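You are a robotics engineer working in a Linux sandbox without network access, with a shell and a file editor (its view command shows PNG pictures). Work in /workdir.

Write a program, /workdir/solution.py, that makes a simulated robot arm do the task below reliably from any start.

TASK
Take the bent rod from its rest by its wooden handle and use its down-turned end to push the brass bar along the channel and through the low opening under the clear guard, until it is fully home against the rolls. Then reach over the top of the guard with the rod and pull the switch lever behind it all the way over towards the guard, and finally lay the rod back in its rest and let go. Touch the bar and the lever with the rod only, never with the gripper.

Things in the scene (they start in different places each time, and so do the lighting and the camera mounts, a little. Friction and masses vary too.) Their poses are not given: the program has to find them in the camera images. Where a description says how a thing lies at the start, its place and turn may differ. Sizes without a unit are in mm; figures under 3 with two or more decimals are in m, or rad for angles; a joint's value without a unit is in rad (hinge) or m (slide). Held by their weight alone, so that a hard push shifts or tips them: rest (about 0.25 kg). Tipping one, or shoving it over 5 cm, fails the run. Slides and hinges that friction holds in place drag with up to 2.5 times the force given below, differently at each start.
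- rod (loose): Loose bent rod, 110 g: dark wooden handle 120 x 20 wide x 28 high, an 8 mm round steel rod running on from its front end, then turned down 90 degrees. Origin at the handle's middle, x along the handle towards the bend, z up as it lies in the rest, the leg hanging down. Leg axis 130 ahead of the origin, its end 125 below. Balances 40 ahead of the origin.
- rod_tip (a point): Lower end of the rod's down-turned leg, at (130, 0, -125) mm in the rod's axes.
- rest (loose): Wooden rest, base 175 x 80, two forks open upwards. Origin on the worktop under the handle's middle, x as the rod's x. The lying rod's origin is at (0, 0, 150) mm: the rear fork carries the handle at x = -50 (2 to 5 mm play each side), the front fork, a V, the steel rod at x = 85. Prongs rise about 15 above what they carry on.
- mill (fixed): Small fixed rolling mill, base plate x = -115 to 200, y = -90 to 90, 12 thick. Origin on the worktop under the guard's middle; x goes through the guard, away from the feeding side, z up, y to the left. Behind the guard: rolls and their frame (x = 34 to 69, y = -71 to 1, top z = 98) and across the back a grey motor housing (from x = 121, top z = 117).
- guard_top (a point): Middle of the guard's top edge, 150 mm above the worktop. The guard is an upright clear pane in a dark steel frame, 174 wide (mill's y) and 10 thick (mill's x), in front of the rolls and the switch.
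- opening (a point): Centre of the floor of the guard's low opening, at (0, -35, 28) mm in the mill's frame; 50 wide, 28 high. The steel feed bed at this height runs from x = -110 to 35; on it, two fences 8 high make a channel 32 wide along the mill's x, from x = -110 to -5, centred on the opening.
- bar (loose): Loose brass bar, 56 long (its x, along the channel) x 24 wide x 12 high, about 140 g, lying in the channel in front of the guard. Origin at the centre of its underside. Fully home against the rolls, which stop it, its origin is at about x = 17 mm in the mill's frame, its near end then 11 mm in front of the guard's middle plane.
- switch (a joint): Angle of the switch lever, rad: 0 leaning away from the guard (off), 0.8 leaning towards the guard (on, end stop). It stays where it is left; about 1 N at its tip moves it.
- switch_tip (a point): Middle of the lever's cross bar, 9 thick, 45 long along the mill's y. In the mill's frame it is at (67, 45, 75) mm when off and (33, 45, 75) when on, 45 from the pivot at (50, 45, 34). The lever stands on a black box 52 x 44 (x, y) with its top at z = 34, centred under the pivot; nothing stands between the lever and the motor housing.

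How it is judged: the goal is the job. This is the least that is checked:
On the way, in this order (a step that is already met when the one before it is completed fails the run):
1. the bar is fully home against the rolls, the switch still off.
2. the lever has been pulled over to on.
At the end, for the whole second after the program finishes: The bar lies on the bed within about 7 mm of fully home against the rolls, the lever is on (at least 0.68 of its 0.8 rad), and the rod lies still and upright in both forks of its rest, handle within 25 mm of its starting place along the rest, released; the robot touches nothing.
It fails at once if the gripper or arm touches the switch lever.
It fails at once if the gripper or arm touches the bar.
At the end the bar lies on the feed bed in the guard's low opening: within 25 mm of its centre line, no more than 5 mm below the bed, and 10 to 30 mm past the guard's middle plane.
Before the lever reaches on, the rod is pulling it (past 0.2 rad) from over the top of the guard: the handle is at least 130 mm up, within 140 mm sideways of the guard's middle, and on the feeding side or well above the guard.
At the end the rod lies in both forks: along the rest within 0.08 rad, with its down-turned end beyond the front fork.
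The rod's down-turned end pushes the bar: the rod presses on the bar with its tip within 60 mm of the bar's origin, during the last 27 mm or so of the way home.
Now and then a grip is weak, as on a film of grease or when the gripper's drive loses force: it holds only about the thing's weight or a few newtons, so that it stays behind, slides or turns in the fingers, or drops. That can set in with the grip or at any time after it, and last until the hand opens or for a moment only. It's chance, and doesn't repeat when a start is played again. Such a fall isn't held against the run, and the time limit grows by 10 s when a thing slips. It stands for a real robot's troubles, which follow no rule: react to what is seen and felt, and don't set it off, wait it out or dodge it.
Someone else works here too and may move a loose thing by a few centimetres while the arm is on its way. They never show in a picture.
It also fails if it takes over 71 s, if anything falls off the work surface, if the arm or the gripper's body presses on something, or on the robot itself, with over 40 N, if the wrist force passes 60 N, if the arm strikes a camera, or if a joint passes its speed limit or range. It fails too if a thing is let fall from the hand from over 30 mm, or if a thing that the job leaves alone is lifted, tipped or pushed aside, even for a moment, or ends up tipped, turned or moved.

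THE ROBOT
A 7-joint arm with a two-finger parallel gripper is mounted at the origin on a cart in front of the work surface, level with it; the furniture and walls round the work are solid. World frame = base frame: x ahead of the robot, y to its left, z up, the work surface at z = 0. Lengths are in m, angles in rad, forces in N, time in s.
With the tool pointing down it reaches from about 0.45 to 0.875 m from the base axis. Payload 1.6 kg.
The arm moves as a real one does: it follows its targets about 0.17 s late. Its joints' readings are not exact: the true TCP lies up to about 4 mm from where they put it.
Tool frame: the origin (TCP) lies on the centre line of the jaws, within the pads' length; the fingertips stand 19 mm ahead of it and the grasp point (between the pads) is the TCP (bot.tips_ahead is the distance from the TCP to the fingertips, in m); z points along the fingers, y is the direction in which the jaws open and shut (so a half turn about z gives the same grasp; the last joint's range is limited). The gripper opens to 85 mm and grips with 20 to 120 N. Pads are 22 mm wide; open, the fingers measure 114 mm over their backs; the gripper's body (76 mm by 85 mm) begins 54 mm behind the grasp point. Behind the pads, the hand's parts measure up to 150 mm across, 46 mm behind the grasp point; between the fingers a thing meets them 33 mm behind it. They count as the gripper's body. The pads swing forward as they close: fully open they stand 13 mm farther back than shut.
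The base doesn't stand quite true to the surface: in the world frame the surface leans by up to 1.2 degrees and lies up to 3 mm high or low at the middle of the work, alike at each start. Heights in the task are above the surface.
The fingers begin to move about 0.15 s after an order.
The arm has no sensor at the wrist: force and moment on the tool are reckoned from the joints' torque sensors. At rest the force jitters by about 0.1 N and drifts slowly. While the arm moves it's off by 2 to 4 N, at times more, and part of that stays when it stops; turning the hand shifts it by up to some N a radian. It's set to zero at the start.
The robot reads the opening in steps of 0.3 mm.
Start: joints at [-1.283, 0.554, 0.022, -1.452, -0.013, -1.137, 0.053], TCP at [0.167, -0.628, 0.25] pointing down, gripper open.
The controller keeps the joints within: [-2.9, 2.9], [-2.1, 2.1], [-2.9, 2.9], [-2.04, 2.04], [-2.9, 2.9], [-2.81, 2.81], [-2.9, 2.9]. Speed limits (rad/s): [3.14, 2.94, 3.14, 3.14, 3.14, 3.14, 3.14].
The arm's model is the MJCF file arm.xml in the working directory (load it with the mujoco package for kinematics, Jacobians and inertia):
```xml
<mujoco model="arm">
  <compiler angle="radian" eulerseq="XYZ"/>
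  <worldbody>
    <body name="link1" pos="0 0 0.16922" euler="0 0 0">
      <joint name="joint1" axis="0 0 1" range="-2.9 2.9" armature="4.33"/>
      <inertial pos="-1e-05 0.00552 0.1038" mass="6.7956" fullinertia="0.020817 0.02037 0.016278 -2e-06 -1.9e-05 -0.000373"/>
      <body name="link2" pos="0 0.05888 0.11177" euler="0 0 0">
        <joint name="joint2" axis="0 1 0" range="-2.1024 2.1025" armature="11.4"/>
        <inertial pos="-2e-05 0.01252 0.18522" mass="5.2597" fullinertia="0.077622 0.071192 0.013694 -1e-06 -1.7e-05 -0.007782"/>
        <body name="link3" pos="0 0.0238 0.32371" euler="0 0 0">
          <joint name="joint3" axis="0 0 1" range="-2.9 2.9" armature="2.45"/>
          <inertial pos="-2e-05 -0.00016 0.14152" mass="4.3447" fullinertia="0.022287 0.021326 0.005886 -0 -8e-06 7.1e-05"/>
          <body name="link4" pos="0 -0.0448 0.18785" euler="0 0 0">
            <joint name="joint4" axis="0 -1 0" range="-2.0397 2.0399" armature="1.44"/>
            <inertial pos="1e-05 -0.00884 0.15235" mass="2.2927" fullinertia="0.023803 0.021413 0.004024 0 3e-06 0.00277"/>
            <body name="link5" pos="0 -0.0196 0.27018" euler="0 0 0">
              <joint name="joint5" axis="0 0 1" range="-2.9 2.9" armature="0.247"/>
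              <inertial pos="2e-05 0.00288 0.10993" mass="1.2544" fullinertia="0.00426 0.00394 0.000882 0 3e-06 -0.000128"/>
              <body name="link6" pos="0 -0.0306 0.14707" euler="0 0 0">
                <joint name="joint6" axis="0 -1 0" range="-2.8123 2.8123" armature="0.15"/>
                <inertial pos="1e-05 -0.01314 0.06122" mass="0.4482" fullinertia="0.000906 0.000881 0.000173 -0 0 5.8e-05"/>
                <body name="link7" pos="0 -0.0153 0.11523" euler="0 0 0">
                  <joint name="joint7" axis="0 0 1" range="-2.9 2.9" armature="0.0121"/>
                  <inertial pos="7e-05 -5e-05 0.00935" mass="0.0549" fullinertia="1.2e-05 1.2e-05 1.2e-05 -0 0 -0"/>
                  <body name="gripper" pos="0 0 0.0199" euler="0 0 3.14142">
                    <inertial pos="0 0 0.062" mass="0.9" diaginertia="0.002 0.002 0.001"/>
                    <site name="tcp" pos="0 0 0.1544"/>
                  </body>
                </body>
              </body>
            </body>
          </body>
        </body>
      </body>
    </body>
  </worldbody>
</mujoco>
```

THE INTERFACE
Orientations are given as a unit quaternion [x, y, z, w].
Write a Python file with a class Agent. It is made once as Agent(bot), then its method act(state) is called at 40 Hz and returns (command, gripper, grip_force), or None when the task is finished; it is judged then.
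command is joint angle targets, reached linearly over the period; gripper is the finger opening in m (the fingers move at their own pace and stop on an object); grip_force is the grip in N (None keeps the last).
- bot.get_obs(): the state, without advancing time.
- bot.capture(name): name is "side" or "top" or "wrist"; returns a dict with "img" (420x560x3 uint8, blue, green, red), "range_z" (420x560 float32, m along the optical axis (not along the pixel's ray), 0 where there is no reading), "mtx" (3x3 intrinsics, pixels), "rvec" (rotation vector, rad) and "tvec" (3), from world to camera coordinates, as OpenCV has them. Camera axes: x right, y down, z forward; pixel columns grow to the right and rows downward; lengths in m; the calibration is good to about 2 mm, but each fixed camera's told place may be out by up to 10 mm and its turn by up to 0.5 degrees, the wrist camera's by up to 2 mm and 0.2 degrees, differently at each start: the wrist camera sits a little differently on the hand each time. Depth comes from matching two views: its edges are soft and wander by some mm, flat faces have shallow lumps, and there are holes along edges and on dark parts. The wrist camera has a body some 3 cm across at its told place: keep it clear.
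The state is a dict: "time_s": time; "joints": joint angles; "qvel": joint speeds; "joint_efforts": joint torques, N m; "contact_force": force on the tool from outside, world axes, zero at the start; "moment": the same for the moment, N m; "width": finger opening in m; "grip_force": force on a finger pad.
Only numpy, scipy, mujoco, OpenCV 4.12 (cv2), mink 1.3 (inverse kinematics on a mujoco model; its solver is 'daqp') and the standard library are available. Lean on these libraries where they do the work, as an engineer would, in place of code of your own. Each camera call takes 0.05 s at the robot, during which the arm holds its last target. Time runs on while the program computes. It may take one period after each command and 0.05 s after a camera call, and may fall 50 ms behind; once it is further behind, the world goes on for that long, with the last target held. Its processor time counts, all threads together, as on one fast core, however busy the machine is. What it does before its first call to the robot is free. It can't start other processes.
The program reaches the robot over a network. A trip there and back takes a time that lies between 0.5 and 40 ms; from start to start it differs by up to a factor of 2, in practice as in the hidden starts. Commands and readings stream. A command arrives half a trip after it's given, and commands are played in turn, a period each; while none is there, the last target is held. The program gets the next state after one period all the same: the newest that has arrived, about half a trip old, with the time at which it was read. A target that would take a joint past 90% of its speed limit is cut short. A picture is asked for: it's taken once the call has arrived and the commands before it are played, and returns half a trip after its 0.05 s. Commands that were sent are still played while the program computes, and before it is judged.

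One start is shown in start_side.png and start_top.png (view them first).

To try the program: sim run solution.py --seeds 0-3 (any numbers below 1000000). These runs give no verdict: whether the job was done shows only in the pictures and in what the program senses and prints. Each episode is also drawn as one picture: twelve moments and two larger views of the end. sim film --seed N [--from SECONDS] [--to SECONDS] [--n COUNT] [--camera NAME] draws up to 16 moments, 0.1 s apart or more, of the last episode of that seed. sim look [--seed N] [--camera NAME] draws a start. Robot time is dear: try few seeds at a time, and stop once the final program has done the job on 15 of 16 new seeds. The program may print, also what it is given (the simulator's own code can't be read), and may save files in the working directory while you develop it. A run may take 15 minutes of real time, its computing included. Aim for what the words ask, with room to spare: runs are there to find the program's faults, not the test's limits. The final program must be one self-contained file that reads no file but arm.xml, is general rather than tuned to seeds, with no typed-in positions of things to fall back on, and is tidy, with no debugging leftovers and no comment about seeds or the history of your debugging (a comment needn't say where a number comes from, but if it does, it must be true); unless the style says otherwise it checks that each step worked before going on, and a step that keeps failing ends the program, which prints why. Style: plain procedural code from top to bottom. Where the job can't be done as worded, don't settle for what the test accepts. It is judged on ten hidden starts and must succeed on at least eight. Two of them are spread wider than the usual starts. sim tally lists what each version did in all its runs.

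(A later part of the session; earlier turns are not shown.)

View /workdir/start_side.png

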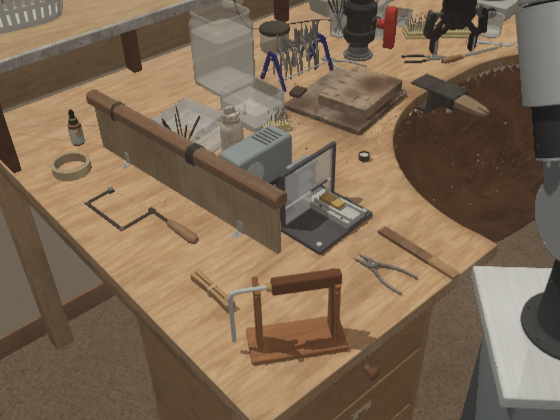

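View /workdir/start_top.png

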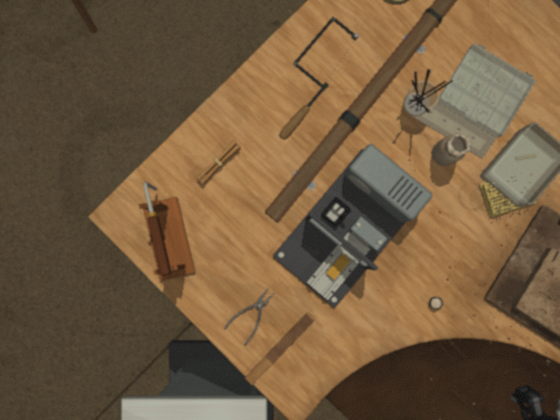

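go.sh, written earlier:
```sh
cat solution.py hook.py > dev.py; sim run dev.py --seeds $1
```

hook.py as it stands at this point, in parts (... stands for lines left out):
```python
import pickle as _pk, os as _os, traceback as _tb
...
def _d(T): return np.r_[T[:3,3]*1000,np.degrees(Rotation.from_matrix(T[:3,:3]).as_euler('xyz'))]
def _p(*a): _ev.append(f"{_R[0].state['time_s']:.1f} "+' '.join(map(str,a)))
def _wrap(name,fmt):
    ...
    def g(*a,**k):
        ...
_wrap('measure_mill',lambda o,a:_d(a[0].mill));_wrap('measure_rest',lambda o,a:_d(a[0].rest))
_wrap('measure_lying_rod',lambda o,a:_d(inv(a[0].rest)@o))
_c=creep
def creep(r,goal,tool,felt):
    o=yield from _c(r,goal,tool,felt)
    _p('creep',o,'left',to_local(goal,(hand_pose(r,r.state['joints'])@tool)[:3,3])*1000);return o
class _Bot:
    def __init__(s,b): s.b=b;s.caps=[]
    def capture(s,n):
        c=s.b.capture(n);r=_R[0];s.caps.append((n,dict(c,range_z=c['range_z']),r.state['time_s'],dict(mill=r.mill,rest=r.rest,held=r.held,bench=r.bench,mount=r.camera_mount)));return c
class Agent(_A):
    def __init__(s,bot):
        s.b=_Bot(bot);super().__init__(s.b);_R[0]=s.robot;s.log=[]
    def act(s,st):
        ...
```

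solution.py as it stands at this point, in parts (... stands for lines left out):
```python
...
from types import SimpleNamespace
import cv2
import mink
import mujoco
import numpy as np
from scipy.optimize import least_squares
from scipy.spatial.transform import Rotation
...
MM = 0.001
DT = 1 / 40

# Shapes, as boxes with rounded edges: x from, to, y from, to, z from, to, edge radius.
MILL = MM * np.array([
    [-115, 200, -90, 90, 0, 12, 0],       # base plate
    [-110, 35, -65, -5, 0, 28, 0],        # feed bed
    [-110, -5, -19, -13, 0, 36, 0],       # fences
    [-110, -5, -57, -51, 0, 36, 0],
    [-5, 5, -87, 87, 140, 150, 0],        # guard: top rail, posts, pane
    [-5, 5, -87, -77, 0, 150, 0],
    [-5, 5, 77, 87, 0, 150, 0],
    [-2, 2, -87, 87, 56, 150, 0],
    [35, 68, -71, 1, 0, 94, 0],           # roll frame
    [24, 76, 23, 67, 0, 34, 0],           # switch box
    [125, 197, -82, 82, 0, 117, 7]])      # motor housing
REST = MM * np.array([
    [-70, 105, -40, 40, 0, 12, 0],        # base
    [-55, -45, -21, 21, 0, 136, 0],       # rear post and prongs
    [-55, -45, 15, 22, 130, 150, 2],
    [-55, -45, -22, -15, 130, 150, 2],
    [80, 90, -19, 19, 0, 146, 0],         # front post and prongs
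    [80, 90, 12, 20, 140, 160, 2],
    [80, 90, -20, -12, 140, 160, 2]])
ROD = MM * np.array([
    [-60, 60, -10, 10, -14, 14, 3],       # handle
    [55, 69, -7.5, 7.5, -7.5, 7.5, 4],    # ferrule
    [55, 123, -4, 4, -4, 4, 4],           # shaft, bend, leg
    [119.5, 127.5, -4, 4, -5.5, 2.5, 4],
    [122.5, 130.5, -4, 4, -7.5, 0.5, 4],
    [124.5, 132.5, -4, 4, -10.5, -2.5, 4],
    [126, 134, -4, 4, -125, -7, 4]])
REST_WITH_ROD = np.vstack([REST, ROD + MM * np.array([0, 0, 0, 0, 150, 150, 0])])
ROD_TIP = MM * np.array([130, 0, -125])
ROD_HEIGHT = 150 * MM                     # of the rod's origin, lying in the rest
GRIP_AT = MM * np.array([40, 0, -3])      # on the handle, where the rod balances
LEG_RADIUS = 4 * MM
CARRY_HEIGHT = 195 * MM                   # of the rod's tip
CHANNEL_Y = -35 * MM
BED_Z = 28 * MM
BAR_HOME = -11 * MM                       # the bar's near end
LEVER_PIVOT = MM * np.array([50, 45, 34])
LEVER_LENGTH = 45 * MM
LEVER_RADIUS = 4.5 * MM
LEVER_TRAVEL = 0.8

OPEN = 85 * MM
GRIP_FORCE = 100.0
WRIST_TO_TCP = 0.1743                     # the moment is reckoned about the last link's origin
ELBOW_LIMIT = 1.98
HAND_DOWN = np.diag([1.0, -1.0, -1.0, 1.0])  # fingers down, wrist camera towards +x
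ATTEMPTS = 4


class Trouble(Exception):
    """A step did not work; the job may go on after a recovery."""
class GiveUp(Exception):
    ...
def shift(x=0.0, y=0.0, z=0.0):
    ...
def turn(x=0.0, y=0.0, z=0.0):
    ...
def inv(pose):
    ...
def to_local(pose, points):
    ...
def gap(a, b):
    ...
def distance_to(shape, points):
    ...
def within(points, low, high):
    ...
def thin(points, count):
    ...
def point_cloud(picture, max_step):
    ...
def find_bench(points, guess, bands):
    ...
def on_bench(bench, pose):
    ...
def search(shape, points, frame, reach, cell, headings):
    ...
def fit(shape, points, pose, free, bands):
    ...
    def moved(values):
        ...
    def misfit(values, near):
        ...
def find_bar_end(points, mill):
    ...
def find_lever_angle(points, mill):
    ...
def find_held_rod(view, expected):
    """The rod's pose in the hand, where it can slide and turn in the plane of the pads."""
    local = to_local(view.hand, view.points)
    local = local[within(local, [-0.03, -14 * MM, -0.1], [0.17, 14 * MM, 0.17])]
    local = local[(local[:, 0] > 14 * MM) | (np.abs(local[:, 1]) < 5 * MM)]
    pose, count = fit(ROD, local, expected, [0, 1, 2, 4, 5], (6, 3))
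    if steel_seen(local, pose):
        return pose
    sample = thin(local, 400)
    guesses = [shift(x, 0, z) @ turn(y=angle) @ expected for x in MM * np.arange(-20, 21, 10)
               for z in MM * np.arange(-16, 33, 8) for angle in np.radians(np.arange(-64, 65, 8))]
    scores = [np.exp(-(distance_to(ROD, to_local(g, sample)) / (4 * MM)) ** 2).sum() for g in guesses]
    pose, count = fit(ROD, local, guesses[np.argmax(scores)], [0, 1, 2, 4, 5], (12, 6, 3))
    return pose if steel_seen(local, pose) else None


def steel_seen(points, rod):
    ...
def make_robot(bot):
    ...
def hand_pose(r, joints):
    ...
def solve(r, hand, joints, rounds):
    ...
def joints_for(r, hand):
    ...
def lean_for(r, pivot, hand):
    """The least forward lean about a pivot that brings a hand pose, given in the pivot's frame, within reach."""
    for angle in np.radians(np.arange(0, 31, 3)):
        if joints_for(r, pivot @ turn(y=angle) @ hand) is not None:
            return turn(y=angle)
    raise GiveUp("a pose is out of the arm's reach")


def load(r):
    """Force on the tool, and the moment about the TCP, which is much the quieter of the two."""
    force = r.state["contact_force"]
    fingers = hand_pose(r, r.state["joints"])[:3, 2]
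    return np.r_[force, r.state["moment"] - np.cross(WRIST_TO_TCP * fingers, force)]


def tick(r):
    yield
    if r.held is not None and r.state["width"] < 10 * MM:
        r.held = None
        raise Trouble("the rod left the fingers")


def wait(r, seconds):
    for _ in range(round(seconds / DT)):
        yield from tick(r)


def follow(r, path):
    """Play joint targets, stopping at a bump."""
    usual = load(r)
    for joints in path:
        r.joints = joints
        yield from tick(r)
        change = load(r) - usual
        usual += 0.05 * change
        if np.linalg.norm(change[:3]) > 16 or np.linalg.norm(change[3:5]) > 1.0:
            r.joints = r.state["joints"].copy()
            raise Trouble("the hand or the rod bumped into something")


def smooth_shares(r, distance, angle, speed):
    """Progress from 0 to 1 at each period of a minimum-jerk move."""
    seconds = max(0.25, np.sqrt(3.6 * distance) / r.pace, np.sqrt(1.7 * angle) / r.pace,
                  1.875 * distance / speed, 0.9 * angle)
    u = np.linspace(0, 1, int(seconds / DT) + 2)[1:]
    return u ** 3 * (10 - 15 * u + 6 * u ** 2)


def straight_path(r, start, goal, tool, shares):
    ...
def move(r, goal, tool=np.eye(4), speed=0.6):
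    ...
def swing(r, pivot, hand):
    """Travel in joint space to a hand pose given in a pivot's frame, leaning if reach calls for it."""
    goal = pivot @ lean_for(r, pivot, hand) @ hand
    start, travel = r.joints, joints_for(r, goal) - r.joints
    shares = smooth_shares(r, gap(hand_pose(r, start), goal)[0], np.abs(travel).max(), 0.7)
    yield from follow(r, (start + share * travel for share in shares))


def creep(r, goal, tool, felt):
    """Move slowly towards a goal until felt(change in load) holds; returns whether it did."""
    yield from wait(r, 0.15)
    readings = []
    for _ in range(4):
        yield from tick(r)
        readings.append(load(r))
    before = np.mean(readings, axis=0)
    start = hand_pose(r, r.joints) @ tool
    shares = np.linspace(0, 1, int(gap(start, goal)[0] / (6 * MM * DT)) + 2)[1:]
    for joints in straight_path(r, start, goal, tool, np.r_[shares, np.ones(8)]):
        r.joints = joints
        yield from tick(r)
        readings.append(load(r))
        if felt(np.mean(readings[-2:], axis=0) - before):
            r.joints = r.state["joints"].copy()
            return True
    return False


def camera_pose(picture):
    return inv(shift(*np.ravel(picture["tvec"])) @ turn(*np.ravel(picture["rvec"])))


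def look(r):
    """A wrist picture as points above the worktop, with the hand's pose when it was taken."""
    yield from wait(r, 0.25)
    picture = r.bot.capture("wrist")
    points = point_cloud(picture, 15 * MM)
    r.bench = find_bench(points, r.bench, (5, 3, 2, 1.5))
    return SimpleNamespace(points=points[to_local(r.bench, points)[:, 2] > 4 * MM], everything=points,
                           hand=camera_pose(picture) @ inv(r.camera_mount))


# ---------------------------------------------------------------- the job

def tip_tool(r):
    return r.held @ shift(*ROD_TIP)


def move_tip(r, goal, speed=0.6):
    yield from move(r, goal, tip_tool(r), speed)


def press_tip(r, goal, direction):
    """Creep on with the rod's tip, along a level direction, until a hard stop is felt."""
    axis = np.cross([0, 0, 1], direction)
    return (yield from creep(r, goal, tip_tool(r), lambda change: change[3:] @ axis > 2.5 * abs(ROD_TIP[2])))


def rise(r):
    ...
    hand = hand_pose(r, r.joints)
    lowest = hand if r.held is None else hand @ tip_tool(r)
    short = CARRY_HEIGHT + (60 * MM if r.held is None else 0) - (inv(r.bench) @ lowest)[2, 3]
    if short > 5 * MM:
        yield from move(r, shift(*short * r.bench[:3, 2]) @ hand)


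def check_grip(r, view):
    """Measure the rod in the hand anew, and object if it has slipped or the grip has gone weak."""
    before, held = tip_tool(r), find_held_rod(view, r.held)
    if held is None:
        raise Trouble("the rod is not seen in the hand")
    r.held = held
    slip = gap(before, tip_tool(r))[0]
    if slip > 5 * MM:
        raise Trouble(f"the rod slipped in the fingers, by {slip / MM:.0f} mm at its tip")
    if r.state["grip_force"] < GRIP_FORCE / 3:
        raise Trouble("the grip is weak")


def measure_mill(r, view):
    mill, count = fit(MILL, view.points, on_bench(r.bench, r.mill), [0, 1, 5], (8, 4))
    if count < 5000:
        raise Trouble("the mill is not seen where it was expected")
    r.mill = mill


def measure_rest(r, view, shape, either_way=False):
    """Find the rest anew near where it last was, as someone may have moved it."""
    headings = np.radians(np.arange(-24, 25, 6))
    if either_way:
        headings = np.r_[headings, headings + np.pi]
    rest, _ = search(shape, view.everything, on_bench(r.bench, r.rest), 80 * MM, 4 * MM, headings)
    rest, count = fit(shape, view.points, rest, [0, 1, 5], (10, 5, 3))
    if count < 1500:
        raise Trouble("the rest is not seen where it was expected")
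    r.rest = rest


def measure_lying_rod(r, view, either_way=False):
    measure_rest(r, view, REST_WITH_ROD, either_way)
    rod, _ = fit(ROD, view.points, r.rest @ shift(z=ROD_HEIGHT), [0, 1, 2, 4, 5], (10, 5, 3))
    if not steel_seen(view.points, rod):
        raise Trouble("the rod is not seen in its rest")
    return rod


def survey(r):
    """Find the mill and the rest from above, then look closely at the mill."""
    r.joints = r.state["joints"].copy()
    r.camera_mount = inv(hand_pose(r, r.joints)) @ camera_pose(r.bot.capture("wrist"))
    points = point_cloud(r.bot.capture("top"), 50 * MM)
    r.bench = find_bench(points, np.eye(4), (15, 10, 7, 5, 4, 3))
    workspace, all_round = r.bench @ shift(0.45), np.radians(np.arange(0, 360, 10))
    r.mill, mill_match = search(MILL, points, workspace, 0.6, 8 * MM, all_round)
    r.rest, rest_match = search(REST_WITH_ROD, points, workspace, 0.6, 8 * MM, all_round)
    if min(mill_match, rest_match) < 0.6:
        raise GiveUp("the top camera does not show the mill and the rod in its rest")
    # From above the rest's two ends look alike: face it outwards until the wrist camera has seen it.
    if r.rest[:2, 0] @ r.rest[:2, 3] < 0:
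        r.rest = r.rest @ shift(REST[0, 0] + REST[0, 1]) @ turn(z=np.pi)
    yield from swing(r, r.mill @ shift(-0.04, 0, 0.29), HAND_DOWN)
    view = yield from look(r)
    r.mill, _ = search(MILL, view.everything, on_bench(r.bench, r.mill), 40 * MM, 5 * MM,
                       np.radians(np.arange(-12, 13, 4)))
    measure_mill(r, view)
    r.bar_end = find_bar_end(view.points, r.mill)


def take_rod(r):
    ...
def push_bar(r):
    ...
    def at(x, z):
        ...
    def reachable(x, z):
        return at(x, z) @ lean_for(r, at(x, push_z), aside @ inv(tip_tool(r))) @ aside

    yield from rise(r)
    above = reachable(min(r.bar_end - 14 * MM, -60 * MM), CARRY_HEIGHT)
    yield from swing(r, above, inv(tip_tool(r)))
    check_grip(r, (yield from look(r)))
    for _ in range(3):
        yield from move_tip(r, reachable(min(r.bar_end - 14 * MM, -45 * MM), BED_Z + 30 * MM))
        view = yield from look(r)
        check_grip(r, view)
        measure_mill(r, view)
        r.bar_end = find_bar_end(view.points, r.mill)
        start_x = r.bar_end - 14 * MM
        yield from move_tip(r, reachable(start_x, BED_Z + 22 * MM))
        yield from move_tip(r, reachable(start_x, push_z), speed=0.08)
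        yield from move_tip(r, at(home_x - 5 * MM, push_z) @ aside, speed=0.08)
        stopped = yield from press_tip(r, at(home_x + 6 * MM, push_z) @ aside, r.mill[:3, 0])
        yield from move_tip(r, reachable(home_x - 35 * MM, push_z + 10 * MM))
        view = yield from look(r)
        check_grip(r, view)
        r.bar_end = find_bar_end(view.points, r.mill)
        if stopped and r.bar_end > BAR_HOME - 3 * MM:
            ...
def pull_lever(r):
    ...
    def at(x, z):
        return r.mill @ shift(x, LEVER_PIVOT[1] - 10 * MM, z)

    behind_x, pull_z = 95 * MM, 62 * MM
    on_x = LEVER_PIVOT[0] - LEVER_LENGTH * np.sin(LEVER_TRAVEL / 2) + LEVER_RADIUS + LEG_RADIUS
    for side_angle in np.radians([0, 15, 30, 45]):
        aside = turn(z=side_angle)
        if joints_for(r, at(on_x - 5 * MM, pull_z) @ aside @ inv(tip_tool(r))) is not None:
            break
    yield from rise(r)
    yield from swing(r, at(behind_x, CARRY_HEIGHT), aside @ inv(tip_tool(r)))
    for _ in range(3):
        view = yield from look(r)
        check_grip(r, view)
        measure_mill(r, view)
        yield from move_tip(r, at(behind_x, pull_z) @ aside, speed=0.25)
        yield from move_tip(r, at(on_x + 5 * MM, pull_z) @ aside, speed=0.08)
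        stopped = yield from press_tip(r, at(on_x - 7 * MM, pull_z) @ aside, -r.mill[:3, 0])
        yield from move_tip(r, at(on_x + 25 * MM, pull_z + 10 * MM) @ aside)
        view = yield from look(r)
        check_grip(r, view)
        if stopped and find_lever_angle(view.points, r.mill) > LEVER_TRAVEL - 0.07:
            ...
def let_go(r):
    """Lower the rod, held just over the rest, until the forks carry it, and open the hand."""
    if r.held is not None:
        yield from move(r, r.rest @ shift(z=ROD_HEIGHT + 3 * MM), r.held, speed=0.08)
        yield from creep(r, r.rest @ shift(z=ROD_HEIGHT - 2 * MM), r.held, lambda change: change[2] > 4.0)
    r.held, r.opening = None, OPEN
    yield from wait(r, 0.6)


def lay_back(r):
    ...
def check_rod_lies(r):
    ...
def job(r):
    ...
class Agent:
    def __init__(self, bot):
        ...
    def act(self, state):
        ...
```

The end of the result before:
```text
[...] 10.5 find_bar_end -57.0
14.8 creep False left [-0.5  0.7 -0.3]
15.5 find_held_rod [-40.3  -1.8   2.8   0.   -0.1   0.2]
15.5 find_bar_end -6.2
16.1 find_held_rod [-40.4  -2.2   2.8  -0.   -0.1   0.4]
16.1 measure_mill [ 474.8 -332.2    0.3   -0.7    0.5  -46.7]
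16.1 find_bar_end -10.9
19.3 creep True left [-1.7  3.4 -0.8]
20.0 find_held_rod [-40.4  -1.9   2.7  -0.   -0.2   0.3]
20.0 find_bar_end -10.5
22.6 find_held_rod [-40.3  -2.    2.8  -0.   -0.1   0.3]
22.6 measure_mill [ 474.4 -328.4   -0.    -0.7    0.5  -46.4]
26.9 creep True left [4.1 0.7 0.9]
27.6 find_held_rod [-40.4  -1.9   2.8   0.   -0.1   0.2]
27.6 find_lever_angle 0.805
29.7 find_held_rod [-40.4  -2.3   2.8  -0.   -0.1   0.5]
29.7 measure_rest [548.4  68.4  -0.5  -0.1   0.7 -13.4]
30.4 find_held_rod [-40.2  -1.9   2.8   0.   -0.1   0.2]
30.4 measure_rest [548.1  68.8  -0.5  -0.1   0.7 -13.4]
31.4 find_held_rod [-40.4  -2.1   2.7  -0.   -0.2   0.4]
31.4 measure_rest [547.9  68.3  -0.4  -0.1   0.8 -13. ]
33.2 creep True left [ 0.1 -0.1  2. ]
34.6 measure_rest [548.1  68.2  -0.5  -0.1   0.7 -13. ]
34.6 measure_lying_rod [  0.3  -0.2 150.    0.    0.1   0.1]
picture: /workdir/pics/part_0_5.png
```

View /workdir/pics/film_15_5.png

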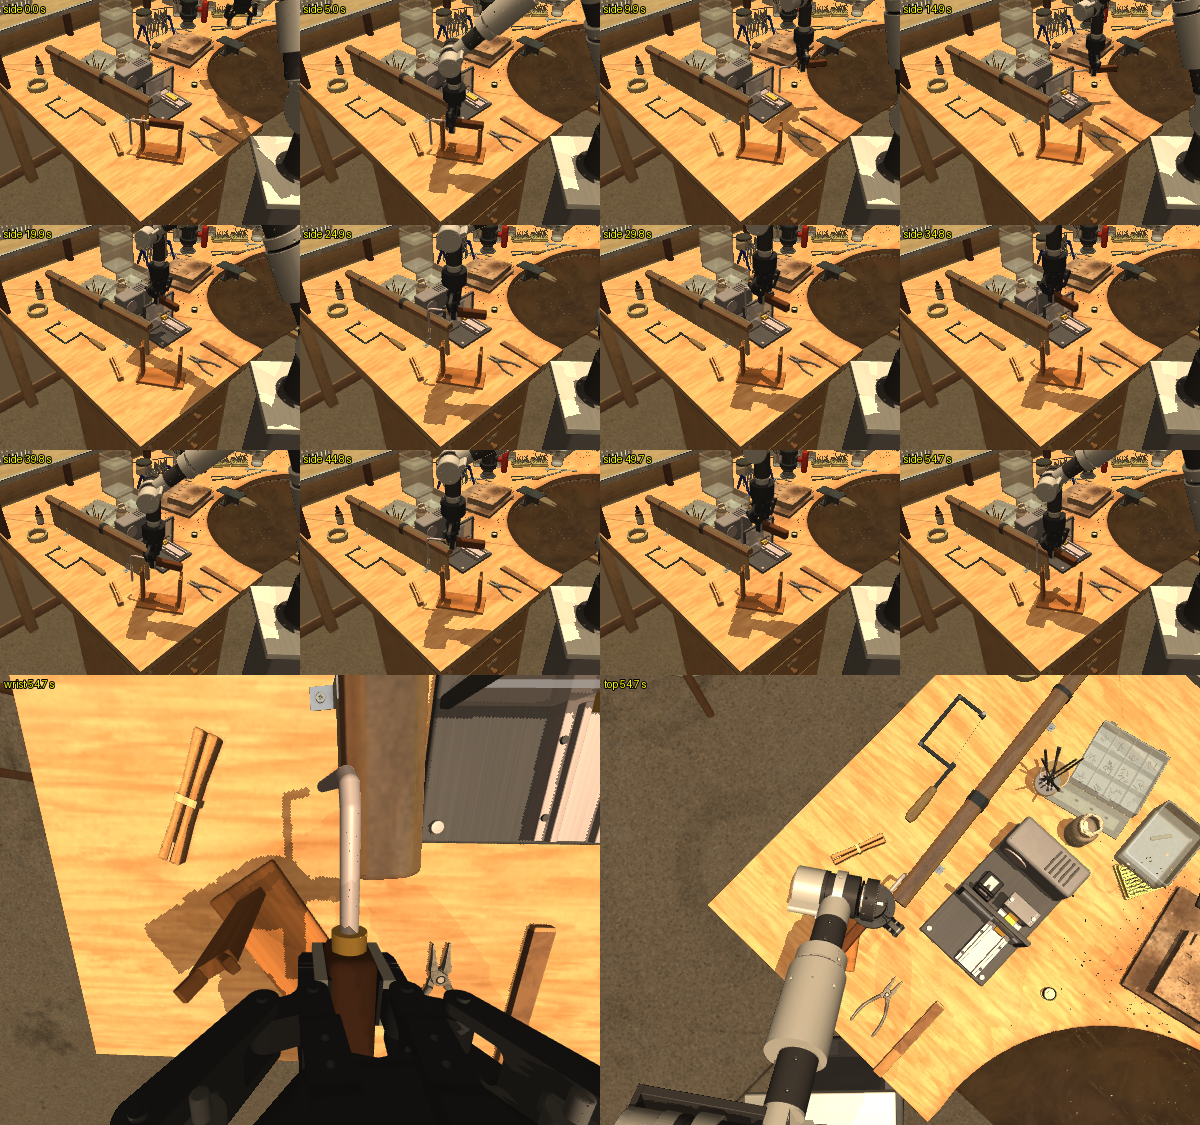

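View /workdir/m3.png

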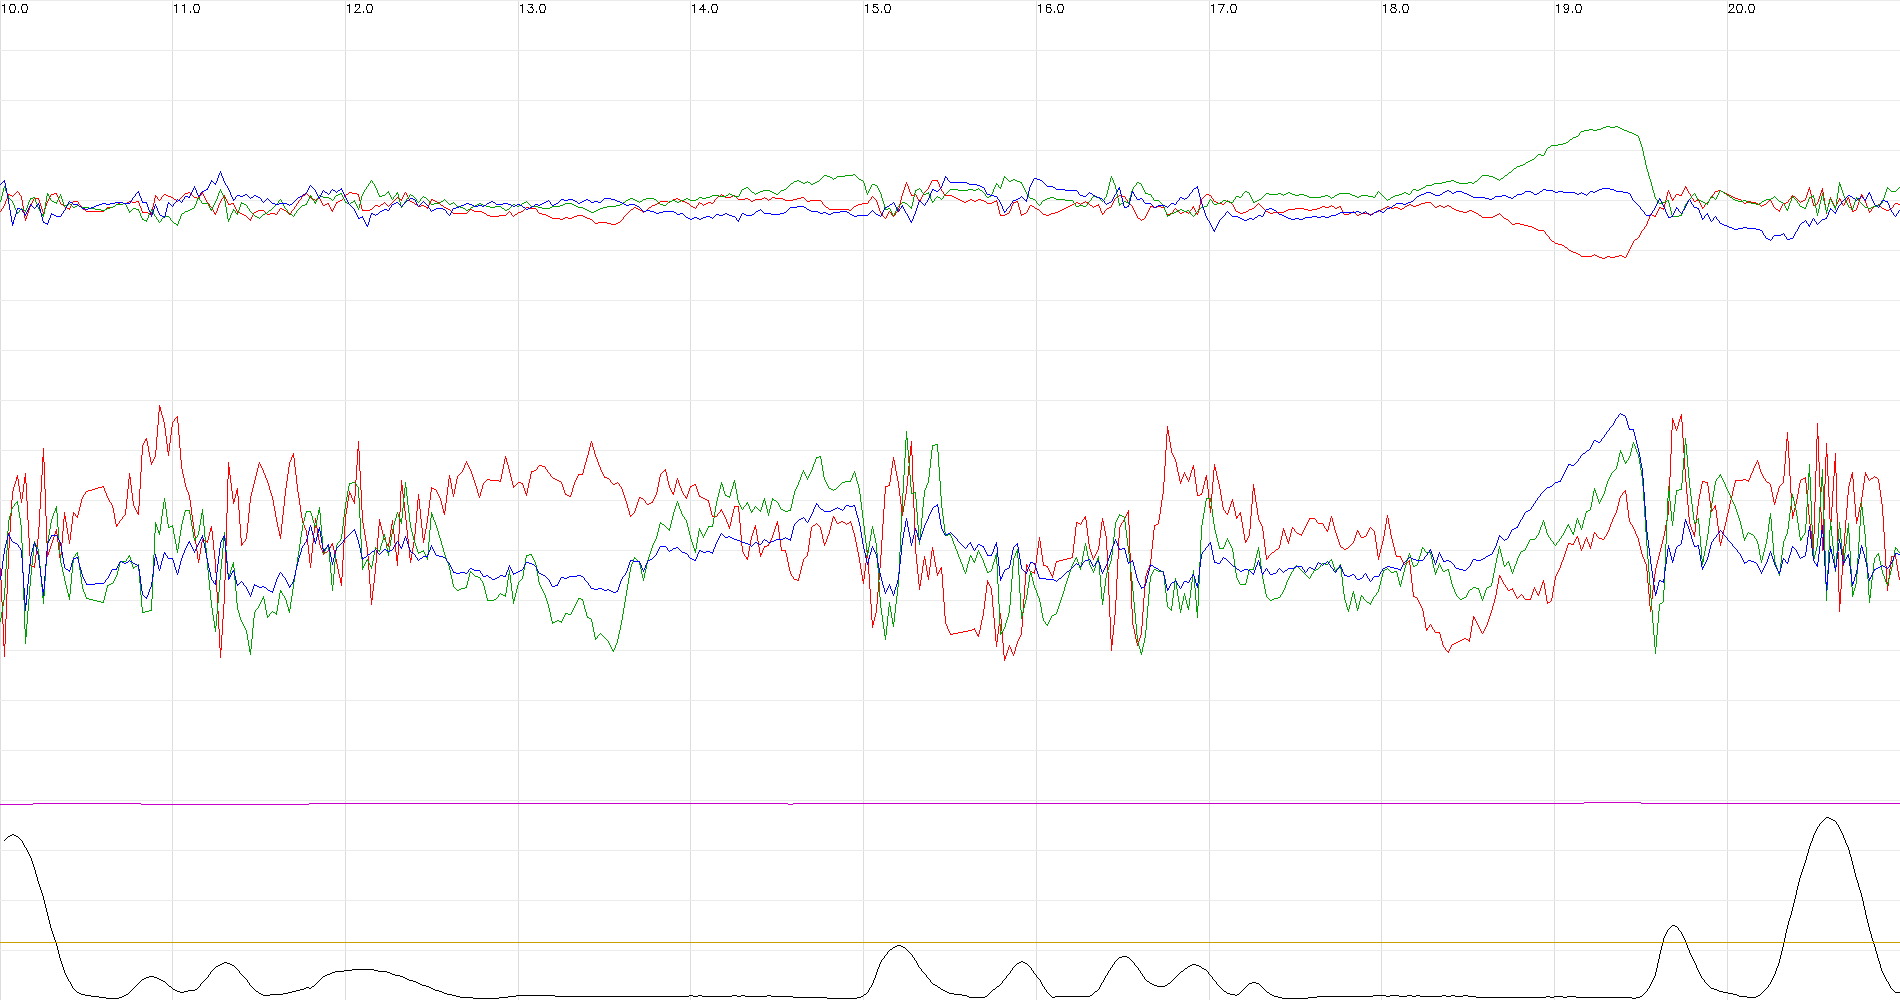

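```bash
cd /workdir; cat > a3.py <<'E'
import pickle,glob
from solution import *
np.set_printoptions(precision=3,suppress=True,linewidth=150)
r=make_robot(None)
for f in sorted(glob.glob('d/r*.pkl')):
    caps,log=pickle.load(open(f,'rb'))
    F=np.array([s['contact_force'] for s,q,h in log]);M=np.array([s['moment'] for s,q,h in log]);t=np.array([s['time_s'] for s,q,h in log])
    for a,b in ((1,5),(7,12),(15.5,18)):
        k=(t>a)&(t<b);dF=np.diff(F[k],axis=0);dM=np.diff(M[k],axis=0)
        A=np.linalg.lstsq(dF,dM,rcond=None)[0].T;print(f,A.ravel(),dF.std(0),(dM-dF@A.T).std(0))
caps,log=pickle.load(open('d/r1468.pkl','rb'))
c=[c for c in caps if 9<c[2]<17];cv2.imwrite('m.png',np.hstack([x[1]['img'] for x in c]))
E
python a3.py
```

View /workdir/m.png

```text
d/r1462.pkl [ 0.003  0.024 -0.047 -0.026  0.005 -0.061  0.046  0.053 -0.003] [0.976 0.886 0.941] [0.025 0.023 0.029]
d/r1462.pkl [-0.003  0.032 -0.012 -0.03   0.001 -0.08   0.006  0.08   0.005] [0.941 0.927 0.924] [0.024 0.031 0.018]
d/r1462.pkl [ 0.002  0.024 -0.038 -0.025  0.    -0.067  0.031  0.07  -0.005] [0.856 1.024 0.838] [0.026 0.019 0.026]
d/r1464.pkl [ 0.002  0.068 -0.023 -0.066  0.    -0.032  0.021  0.033 -0.   ] [0.871 0.969 0.922] [0.017 0.016 0.018]
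d/r1464.pkl [-0.002  0.064 -0.003 -0.065  0.003 -0.037  0.001  0.039 -0.   ] [0.844 0.743 0.944] [0.015 0.019 0.014]
d/r1464.pkl [ 0.     0.066 -0.011 -0.065 -0.002 -0.036  0.01   0.039 -0.003] [0.918 0.784 1.031] [0.015 0.015 0.016]
d/r1465.pkl [ 0.005  0.145 -0.005 -0.157 -0.     0.051  0.002 -0.05   0.   ] [0.902 0.965 0.852] [0.026 0.018 0.025]
d/r1465.pkl [-0.001  0.147 -0.029 -0.149 -0.001  0.046  0.035 -0.044 -0.001] [0.975 0.817 0.769] [0.02  0.022 0.015]
d/r1465.pkl [-0.002  0.151 -0.016 -0.15   0.004  0.053  0.01  -0.054 -0.001] [1.073 0.925 1.087] [0.027 0.022 0.024]
d/r1468.pkl [-0.001 -0.039 -0.063  0.038  0.001  0.035  0.06  -0.046  0.003] [1.018 0.907 0.853] [0.019 0.018 0.022]
d/r1468.pkl [ 0.    -0.037 -0.072  0.032 -0.002 -0.001  0.077  0.006  0.   ] [0.927 0.946 1.007] [0.021 0.024 0.023]
d/r1468.pkl [-0.007 -0.041 -0.069  0.036 -0.002 -0.017  0.07   0.022  0.003] [0.479 0.527 0.536] [0.017 0.014 0.015]
d/r1495.pkl [-0.005  0.299  0.186 -0.301 -0.002  0.044 -0.191 -0.031 -0.002] [0.873 0.811 0.97 ] [0.047 0.063 0.049]
d/r1495.pkl [-0.002  0.298  0.16  -0.292 -0.002  0.13  -0.154 -0.126  0.002] [0.843 0.933 0.813] [0.045 0.043 0.038]
d/r1495.pkl [ 0.002  0.31   0.176 -0.311 -0.01   0.064 -0.164 -0.097  0.008] [1.028 1.047 1.019] [0.05  0.067 0.07 ]
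d/r1497.pkl [ 0.001  0.14  -0.101 -0.138 -0.004  0.121  0.116 -0.135 -0.007] [0.839 1.003 0.772] [0.047 0.039 0.064]
d/r1497.pkl [ 0.001  0.142 -0.15  -0.147  0.001  0.087  0.151 -0.087  0.004] [0.919 0.873 0.857] [0.033 0.022 0.026]
d/r1497.pkl [-0.001  0.144 -0.065 -0.14  -0.001  0.158  0.088 -0.149  0.004] [1.046 0.772 1.012] [0.052 0.04  0.057]
```

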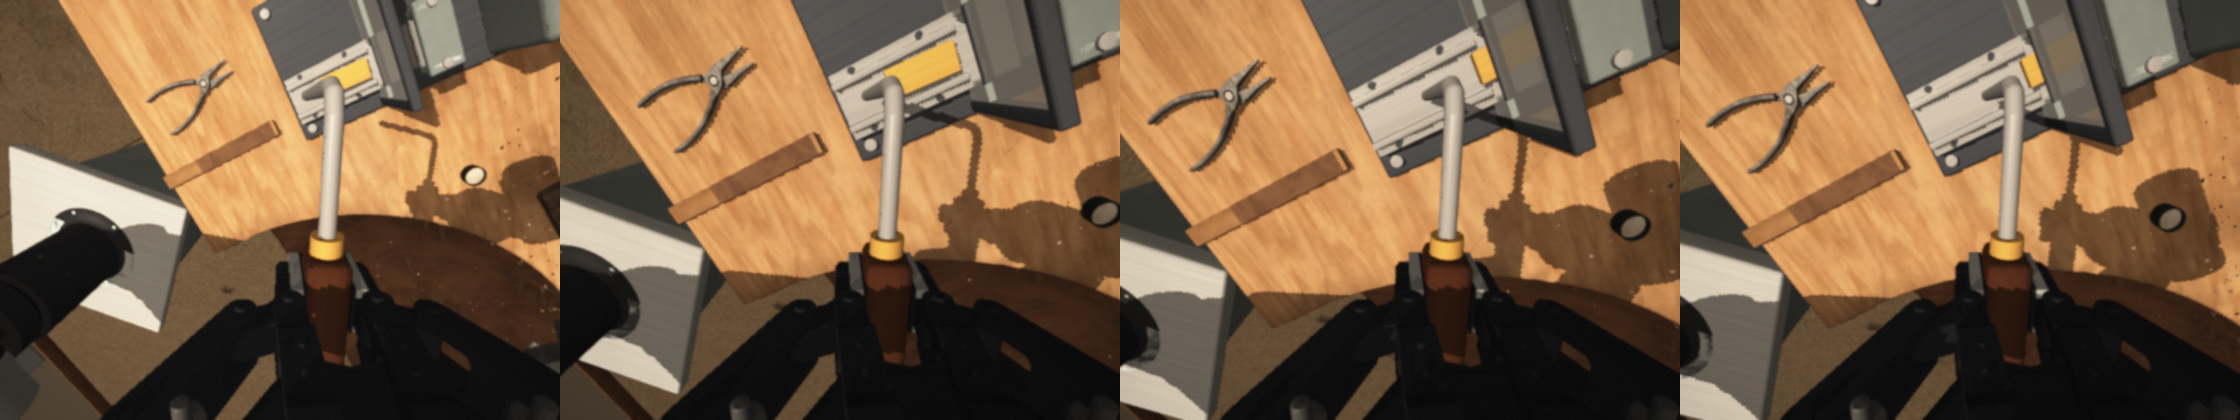

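```bash
cd /workdir; python - <<'E'
s=open('solution.py').read()
def rep(a,b,n=1):
    global s
    assert s.count(a)>=1,a
    s=s.replace(a,b)
def cut(a,b,new):
    global s
    i=s.index(a);j=s.index(b,i);s=s[:i]+new+s[j:]
rep("    [-2, 2, -87, 87, 56, 150, 0],\n","")
rep("# guard: top rail, posts, pane","# guard's frame: top rail and posts")
rep("WRIST_TO_TCP = 0.1743                     # the moment is reckoned about the last link's origin\n","STOP_FORCE = 4.0                          # rise in force that counts as a hard stop\nBUMP_FORCE = 14.0\n")
cut("def load(r):","def tick(r)","")
cut("def follow(r, path)","def smooth_shares",'''def follow(r, path):
    """Play joint targets, stopping at a bump."""
    usual = r.state["contact_force"]
    for joints in path:
        r.joints = joints
        yield from tick(r)
        change = r.state["contact_force"] - usual
        usual = usual + 0.05 * change
        if np.linalg.norm(change) > BUMP_FORCE:
            r.joints = r.state["joints"].copy()
            raise Trouble("the hand or the rod bumped into something")


''')
cut("def creep(","def camera_pose",'''def press(r, goal, tool, direction):
    """Creep towards a goal, stopping early if something pushes back against the given direction."""
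    forces = []
    for _ in range(10):
        yield from tick(r)
        forces.append(r.state["contact_force"] @ direction)
    before = np.mean(forces[-4:])
    start = hand_pose(r, r.joints) @ tool
    shares = np.linspace(0, 1, int(gap(start, goal)[0] / (6 * MM * DT)) + 2)[1:]
    for joints in straight_path(r, start, goal, tool, np.r_[shares, np.ones(8)]):
        r.joints = joints
        yield from tick(r)
        forces.append(r.state["contact_force"] @ direction)
        if before - np.mean(forces[-2:]) > STOP_FORCE:
            r.joints = r.state["joints"].copy()
            return


''')
cut("def press_tip(","def rise(","")
rep("stopped = yield from press_tip(r, at(home_x + 6 * MM, push_z) @ aside, r.mill[:3, 0])","yield from press(r, at(home_x + 5 * MM, push_z) @ aside, tip_tool(r), r.mill[:3, 0])")
rep("stopped = yield from press_tip(r, at(on_x - 7 * MM, pull_z) @ aside, -r.mill[:3, 0])","yield from press(r, at(on_x - 5 * MM, pull_z) @ aside, tip_tool(r), -r.mill[:3, 0])")
rep("if stopped and ","if ")
rep("yield from creep(r, r.rest @ shift(z=ROD_HEIGHT - 2 * MM), r.held, lambda change: change[2] > 4.0)","yield from press(r, r.rest @ shift(z=ROD_HEIGHT - 2 * MM), r.held, -r.rest[:3, 2])")
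cut("def look(r)","# ---------------------------------------------------------------- the job",'''def wrist_view(r, picture):
    """A wrist picture as points, with the hand's pose when it was taken.

    The scene leaves out the hand and what it holds; the things are the scene without the worktop."""
    points = point_cloud(picture, 15 * MM)
    hand = camera_pose(picture) @ inv(r.camera_mount)
    r.bench = find_bench(points, r.bench, (5, 3, 2, 1.5))
    local = to_local(hand, points)
    own = within(local, [-0.025, -0.09, -0.2], [0.025, 0.09, 0.022]) & (np.abs(local[:, 1]) > 12 * MM)
    if r.held is not None:
        near = np.flatnonzero(np.abs(local[:, 1]) < 20 * MM)
        own[near] |= distance_to(ROD, to_local(r.held, local[near])) < 5 * MM
    scene = points[~own]
    return SimpleNamespace(hand=hand, in_hand=local, scene=scene,
                           things=scene[to_local(r.bench, scene)[:, 2] > 4 * MM])


def look(r):
    yield from wait(r, 0.25)
    return wrist_view(r, r.bot.capture("wrist"))


''')
rep("    local = to_local(view.hand, view.points)\n    local = local[within(local, [-0.03","    local = view.in_hand[within(view.in_hand, [-0.03")
rep("view.points","view.things");rep("view.everything","view.scene")
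cut("def measure_mill","def measure_lying_rod",'''def measure_mill(r, view):
    pane = within(to_local(r.mill, view.things), MM * np.array([-12, -75, 44]), MM * np.array([12, 75, 138]))
    mill, count = fit(MILL, view.things[~pane], on_bench(r.bench, r.mill), [0, 1, 5], (10, 5, 3))
    if count < 5000:
        raise Trouble("the mill is not seen where it was expected")
    r.mill = mill


def rest_match(shape, points, rest):
    """How well points bear out a pose of the rest: its base and its upper parts must both be seen."""
    local = to_local(rest, points)
    local = local[within(local, [-0.08, -0.05, 0], [0.14, 0.05, 0.17])]
    heights = local[np.abs(distance_to(shape, local)) < 1.5 * MM, 2]
    return np.sqrt((heights < 20 * MM).sum() * (heights > 20 * MM).sum())


def measure_rest(r, view, shape, either_way=False):
    """Find the rest anew near where it last was, as someone may have moved it."""
    headings = np.radians(np.arange(-24, 25, 6))
    if either_way:
        headings = np.r_[headings, headings + np.pi]
    last = on_bench(r.bench, r.rest)
    guesses = [last, search(shape, view.scene, last, 80 * MM, 4 * MM, headings)[0]]
    poses = [fit(shape, view.things, guess, [0, 1, 5], (10, 5, 3))[0] for guess in guesses]
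    matches = [rest_match(shape, view.things, pose) for pose in poses]
    if max(matches) < 600:
        raise Trouble("the rest is not seen where it was expected")
    r.rest = poses[np.argmax(matches)]


''')
rep("r.rest, rest_match = search","r.rest, rest_score = search");rep("r.mill, mill_match = search","r.mill, mill_score = search");rep("min(mill_match, rest_match)","min(mill_score, rest_score)")
rep('''        check_grip(r, view)
        r.bar_end = find_bar_end(view.things, r.mill)
        if r.bar_end > BAR_HOME - 3 * MM''','''        check_grip(r, view)
        measure_mill(r, view)
        r.bar_end = find_bar_end(view.things, r.mill)
        if r.bar_end > BAR_HOME - 2 * MM''')
rep("> LEVER_TRAVEL - 0.07","> LEVER_TRAVEL - 0.05")
open('solution.py','w').write(s)
h=open('hook.py').read()
i=h.index('_c=creep');j=h.index('class _Bot')
h=h[:i]+'''_c=press
def press(r,goal,tool,dr):
    f=r.state['contact_force']
    yield from _c(r,goal,tool,dr)
    _p('press left',((hand_pose(r,r.state['joints'])@tool)-goal)[:3,3]@dr*-1000,'F',(f-r.state['contact_force'])@dr)
_wrap('rest_match',lambda o,a:int(o))
'''+h[j:]
open('hook.py','w').write(h)
E
cat > t4.py <<'E'
import pickle,glob,sys,os
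os.environ['OPENBLAS_NUM_THREADS']='1'
import solution as S
from solution import *
np.set_printoptions(precision=1,suppress=True,linewidth=190)
def d(T): return np.r_[T[:2,3]*1000,np.degrees(np.arctan2(T[1,0],T[0,0]))]
rng=np.random.default_rng(0)
r=make_robot(None)
for f in sorted(glob.glob('d/r*.pkl'))[:6]:
    caps,log=pickle.load(open(f,'rb'));mill=caps[3][3]['mill'];rest=caps[5][3]['rest'];print(f)
    for n,c,t,k in caps[2:17]:
        if n!='wrist' or t>26.9 and '1495' in f: continue
        r.bench,r.held,r.camera_mount=k['bench'],k['held'],k['mount'];v=wrist_view(r,c);o=[]
        if np.linalg.norm(to_local(mill,v.hand[:3,3])[:2])<.2:
            for i in range(4):
                r.mill=mill@shift(*rng.uniform(-.004,.004,2))@turn(z=rng.uniform(-.01,.01));measure_mill(r,v);o.append(d(inv(mill)@r.mill))
            try: b=find_bar_end(v.things,r.mill)*1000
            except Trouble: b=None
            print(' mill %.1f'%t,np.mean(o,0),np.ptp(o,axis=0),b)
        else:
            sh=REST if r.held is not None else REST_WITH_ROD
            for i in range(4):
                r.rest=rest@shift(*rng.uniform(-.04,.04,2))@turn(z=rng.uniform(-.25,.25))
                try: measure_rest(r,v,sh)
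                except Trouble: print('T')
                o.append(d(inv(rest)@r.rest))
            print(' rest %.1f'%t,np.mean(o,0),np.ptp(o,axis=0),int(rest_match(sh,v.things,r.rest)))
E
OPENBLAS_NUM_THREADS=1 python t4.py
```

```text
d/r1462.pkl
 mill 1.8 [ 0.2 -0.  -0.1] [0.1 0.2 0.1] -69.99999999999997
 rest 3.2 [ 0.1 -0.6  0.1] [0.  0.1 0.1] 4237
 rest 4.3 [-0. -0.  0.] [0.1 0.1 0.1] 6088
 rest 5.2 [-0.1  0.1 -0. ] [0.  0.1 0.1] 8356
 rest 6.9 [-0.  -0.3  0.2] [0.  0.1 0. ] 2897
 mill 9.4 [ 2.  -3.1 -0.6] [0.3 0.2 0.1] -68.62499999999996
 mill 10.4 [ 1.7 -2.6 -0.3] [0.3 0.4 0.2] -67.62499999999996
 mill 14.8 [ 2.1 -2.6 -0.7] [0.3 0.3 0.2] -11.249999999999913
 mill 17.4 [0.6 0.7 0.1] [0.6 1.1 0.4] None
 mill 22.4 [-0.1 -0.3 -0.1] [0.1 0.5 0.1] None
 rest 24.5 [ 0.8  0.2 -0.1] [0.1 0.2 0.1] 2504
 rest 25.2 [ 0.4 -0.1  0.1] [0.  0.2 0.3] 1716
 rest 26.3 [ 0.1 -0.   0. ] [0.  0.2 0.3] 2567
 rest 29.5 [-0.   0.2 -0.1] [0. 0. 0.] 5216
d/r1464.pkl
 mill 1.7 [ 0.1  0.  -0.1] [0.1 0.5 0.1] -72.49999999999997
 rest 3.3 [0.3 0.  0.1] [0.1 0.7 0.3] 3876
 rest 4.4 [ 0. -0.  0.] [0. 0. 0.] 5967
 rest 5.2 [-0.2  0.1 -0.1] [0.  0.1 0. ] 8560
 rest 6.9 [ 0.  -0.1  0.1] [0.  0.3 0.2] 3057
 mill 9.4 [ 1.7 -1.8 -0.4] [0.2 0.4 0.2] -70.99999999999997
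 mill 10.4 [ 1.3 -0.8  0.1] [0.2 0.6 0.2] -69.74999999999997
 mill 15.1 [ 2.1 -0.9 -0.6] [0.3 0.3 0.2] -11.499999999999913
 mill 17.6 [-0.7  0.8  0.3] [0.4 1.  0.4] None
 mill 22.7 [-1.4 -0.1  0. ] [0.1 0.3 0.1] None
 rest 24.8 [ 0.8  0.5 -0. ] [0.  0.2 0.1] 2461
 rest 25.5 [ 0.1  0.2 -0.1] [0.1 0.5 0.4] 1810
 rest 26.6 [ 0.1  0.  -0.1] [0.  0.1 0.1] 2602
 rest 29.7 [-0.   0.2  0.1] [0. 0. 0.] 5305
d/r1465.pkl
 mill 1.7 [0.  0.1 0.1] [0.1 0.4 0.2] -66.87499999999996
 rest 3.0 [ 0.1  0.4 -0.5] [0.1 0.7 0.2] 3750
 rest 4.1 [-0.1  0.   0.1] [0.1 0.5 0.1] 5609
 rest 5.0 [-0.2  0.1  0.1] [0.2 0.3 0.1] 8007
 rest 6.6 [-0.2 -0.1  0.3] [0. 0. 0.] 3048
 mill 8.9 [ 2.3 -1.2 -0.6] [0.3 0.4 0.2] -65.62499999999996
 mill 9.9 [ 2.  -0.1  0. ] [0.5 0.1 0.4] -64.99999999999996
 mill 14.6 [ 2.8 -0.4 -0.6] [0.4 0.5 0.3] -11.749999999999913
 mill 17.1 [0.5 1.3 0.1] [0.4 0.2 0.2] None
 mill 21.9 [-0.3  0.4 -0. ] [0.1 0.4 0.1] None
 rest 23.8 [0.8 0.4 0.7] [0.  0.1 0.2] 2406
 rest 24.5 [0.7 0.3 0.2] [0. 0. 0.] 1781
 rest 25.6 [-0.2 -0.4  0.4] [0.  0.9 0.4] 2615
 rest 28.9 [ 0.2 -0.3 -0. ] [0.1 0.2 0.1] 5036
d/r1468.pkl
 mill 1.8 [ 0.   0.  -0.1] [0.1 0.5 0.2] -68.99999999999996
 rest 3.3 [-0.2 -0.3 -0. ] [0.  0.  0.1] 3923
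 rest 4.3 [ 0.  0. -0.] [0.1 0.  0.1] 5945
 rest 5.2 [-0.   0.3 -0. ] [0.  0.1 0.1] 8471
 rest 6.8 [ 0.1 -0.2  0.2] [0.  0.  0.1] 3131
 mill 9.5 [ 3.8 -2.1 -0.7] [0.1 0.5 0.1] -66.12499999999996
 mill 10.5 [ 3.  -1.3 -0.1] [0.3 0.3 0.2] -64.74999999999996
 mill 15.5 [ 3.2 -1.1 -0.4] [0.2 0.3 0.2] -10.999999999999913
 mill 16.1 [ 3.4 -1.4 -0.5] [0.1 0.2 0.1] -11.374999999999913
 mill 20.0 [ 3.3 -1.3 -0.5] [0.4 0.5 0.3] -10.999999999999913
 mill 22.6 [-0.8  0.5  0.1] [0.6 0.9 0.2] None
 mill 27.6 [-1.7  0.4 -0. ] [0.  0.4 0.2] None
 rest 29.7 [ 0.6 -0.1 -0.1] [0.1 0.7 0.7] 2515
 rest 30.4 [ 0.1  0.6 -0.4] [0.1 0.1 0. ] 1905
 rest 31.4 [ 0.1  0.  -0. ] [0. 0. 0.] 2701
d/r1495.pkl
 mill 1.7 [ 0.1  0.1 -0.1] [0.  0.7 0.2] -71.99999999999997
 rest 3.1 [-0.1  0.2 -0.4] [0.1 0.7 0.4] 3796
 rest 4.2 [-0.  0.  0.] [0.1 0.  0.1] 5895
 rest 5.0 [-0.3  0.   0.1] [0.1 0.2 0.2] 8279
 rest 6.7 [0.  0.1 0.1] [0. 0. 0.] 3200
 mill 9.1 [ 1.9 -0.3 -0.6] [0.5 0.9 0.4] -70.24999999999997
 mill 10.2 [ 1.7 -0.1 -0.5] [0.5 0.7 0.4] -70.37499999999997
 mill 15.1 [ 2.   0.3 -0.6] [0.4 0.9 0.2] -11.249999999999913
 mill 17.6 [-0.7  1.2  0.1] [0.2 0.9 0.2] None
 mill 22.3 [-1.4 -0.1 -0.1] [0.1 0.2 0.1] None
 rest 24.3 [0.9 0.3 0.1] [0.  0.1 0.2] 2515
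 rest 25.0 [ 0.3 -0.3  0.1] [0.4 0.1 0.2] 1768
 rest 26.1 [ 0.2 -0.6  0.1] [0.  0.3 0.2] 2746
d/r1497.pkl
 mill 1.6 [ 0.1 -0.3 -0.1] [0.  0.6 0.1] -64.12499999999996
 rest 3.0 [ 0.  -0.3  0. ] [0.3 0.4 0.2] 3916
 rest 4.1 [0. 0. 0.] [0.  0.1 0. ] 5959
 rest 5.0 [-0.   0.2 -0.1] [0.1 0.2 0.1] 8341
 rest 6.5 [ 0.2 -0.3  0.2] [0. 0. 0.] 3225
 mill 8.9 [ 2.4 -2.4 -0.7] [0.4 0.4 0.3] -61.49999999999996
 mill 9.9 [ 2.1 -1.4 -0.1] [0.2 0.4 0.2] -60.74999999999996
 mill 14.3 [ 2.4 -1.3 -0.6] [0.1 0.3 0.1] -10.874999999999913
 mill 16.8 [-0.3  0.7 -0.1] [0.2 0.7 0.4] None
 mill 21.7 [-1.1 -0.2 -0.1] [0.1 0.2 0.1] None
 rest 23.7 [ 0.6  0.4 -0.2] [0. 0. 0.] 2497
 rest 24.4 [0.7 0.4 0.1] [0. 0. 0.] 1860
 rest 25.5 [ 0.2  0.  -0.3] [0. 0. 0.] 2690
 rest 28.7 [ 0.1 -0.1 -0.4] [0.1 0.1 0.2] 5138
```

```bash
cd /workdir; mkdir -p old; mv d/r* old/; bash go.sh 5;  bash go.sh 7-13; for f in d/r*.txt; do echo $f $(grep -E "press|lever|bar_end" $f | cut -d' ' -f2- | sed -E 's/([0-9]\.[0-9]{2})[0-9]*/\1/g; s/find_//'); done
```

```text
seed 5: ran (38.5 s, 1.15 s of it while the program computed)
  peaks (forces smoothed over 0.04 s; joint_speed as a share of its limit): {'wrist_N': 8.5, 'joint_speed': 0.46}
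  printed:
    At 9.3 s: the rod is not seen in the hand.
    Done: the bar is home, the lever is on and the rod lies in its rest.
    rec d/r1657 end 36.95 min grip 4.848701432347298
seed 5 drawn, picture: /workdir/pics/film_16_5.png
1 run
seed 7: ran (51.53 s, 1.91 s of it while the program computed)
  peaks (forces smoothed over 0.04 s; joint_speed as a share of its limit): {'wrist_N': 7.75, 'joint_speed': 0.46}
  printed:
    At 9.2 s: the rod slipped in the fingers, by 20 mm at its tip.
    At 24.6 s: the rod slipped in the fingers, by 11 mm at its tip.
    Done: the bar is home, the lever is on and the rod lies in its rest.
    rec d/r1685 end 49.9167 min grip 2.174520157277584
seed 8: ran (30.6 s, 0.88 s of it while the program computed)
  peaks (forces smoothed over 0.04 s; joint_speed as a share of its limit): {'wrist_N': 8.66, 'joint_speed': 0.48}
  printed:
    Done: the bar is home, the lever is on and the rod lies in its rest.
    rec d/r1692 end 29.0833 min grip 97.27460145950317
seed 9: ran (31.05 s, 0.78 s of it while the program computed)
  peaks (forces smoothed over 0.04 s; joint_speed as a share of its limit): {'wrist_N': 9.26, 'joint_speed': 0.48}
  printed:
    Done: the bar is home, the lever is on and the rod lies in its rest.
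    rec d/r1690 end 29.5333 min grip 97.2181749343872
seed 10: ran (31.53 s, 0.91 s of it while the program computed)
  peaks (forces smoothed over 0.04 s; joint_speed as a share of its limit): {'wrist_N': 7.58, 'joint_speed': 0.5}
  printed:
    Done: the bar is home, the lever is on and the rod lies in its rest.
    rec d/r1688 end 29.975 min grip 97.4147093296051
seed 11: ran (30.36 s, 0.83 s of it while the program computed)
  peaks (forces smoothed over 0.04 s; joint_speed as a share of its limit): {'wrist_N': 7.37, 'joint_speed': 0.46}
  printed:
    Done: the bar is home, the lever is on and the rod lies in its rest.
    rec d/r1725 end 28.825 min grip 97.24575877189636
seed 12: ran (31.74 s, 0.83 s of it while the program computed)
  peaks (forces smoothed over 0.04 s; joint_speed as a share of its limit): {'wrist_N': 7.34, 'joint_speed': 0.47}
  printed:
    Done: the bar is home, the lever is on and the rod lies in its rest.
    rec d/r1729 end 30.1917 min grip 97.34303712844849
seed 13: ran (31.41 s, 0.99 s of it while the program computed)
  peaks (forces smoothed over 0.04 s; joint_speed as a share of its limit): {'wrist_N': 6.37, 'joint_speed': 0.46}
  printed:
    Done: the bar is home, the lever is on and the rod lies in its rest.
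    rec d/r1732 end 29.8333 min grip 97.35431671142578
seed 7 drawn, picture: /workdir/pics/film_23_7.png
seed 8 drawn, picture: /workdir/pics/film_23_8.png
seed 9 drawn, picture: /workdir/pics/film_23_9.png
seed 10 drawn, picture: /workdir/pics/film_23_10.png
seed 11 drawn, picture: /workdir/pics/film_23_11.png
seed 12 drawn, picture: /workdir/pics/film_23_12.png
seed 13 drawn, picture: /workdir/pics/film_23_13.png
7 run
d/r1657.txt bar_end -72.0 press left 0.12 F 0.65 bar_end -70.9 press left 3.30 F 4.83 bar_end -11.6 press left 2.51 F 3.77 lever_angle 0.79 press left 1.79 F 6.71
d/r1685.txt bar_end -73.0 press left 0.16 F 1.61 bar_end -68.5 press left 3.88 F 4.56 bar_end -10.9 press left 2.71 F 6.52 press left 2.76 F 4.19 lever_angle 0.80 press left 2.72 F 5.59
d/r1688.txt bar_end -68.9 bar_end -65.2 press left 3.47 F 4.02 bar_end -10.6 press left 3.09 F 3.79 lever_angle 0.79 press left 2.08 F 8.30
d/r1690.txt bar_end -66.5 bar_end -65.0 press left 3.96 F 5.43 bar_end -11.1 press left 2.00 F 3.05 lever_angle 0.81 press left 1.79 F 6.48
d/r1692.txt bar_end -66.7 bar_end -62.4 press left 4.36 F 4.06 bar_end -11.4 press left 3.04 F 4.01 lever_angle 0.77 press left 1.95 F 7.71
d/r1725.txt bar_end -72.4 bar_end -69.5 press left 4.70 F 5.52 bar_end -11.4 press left 2.91 F 3.33 lever_angle 0.79 press left 2.73 F 6.83
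d/r1729.txt bar_end -70.0 bar_end -66.7 press left 2.82 F 4.63 bar_end -11.0 press left 3.36 F 2.93 lever_angle 0.78 press left 2.66 F 8.00
d/r1732.txt bar_end -70.7 bar_end -70.7 press left 2.96 F 3.20 bar_end -11.5 press left 2.39 F 3.43 lever_angle 0.81 press left 0.20 F 2.98
```

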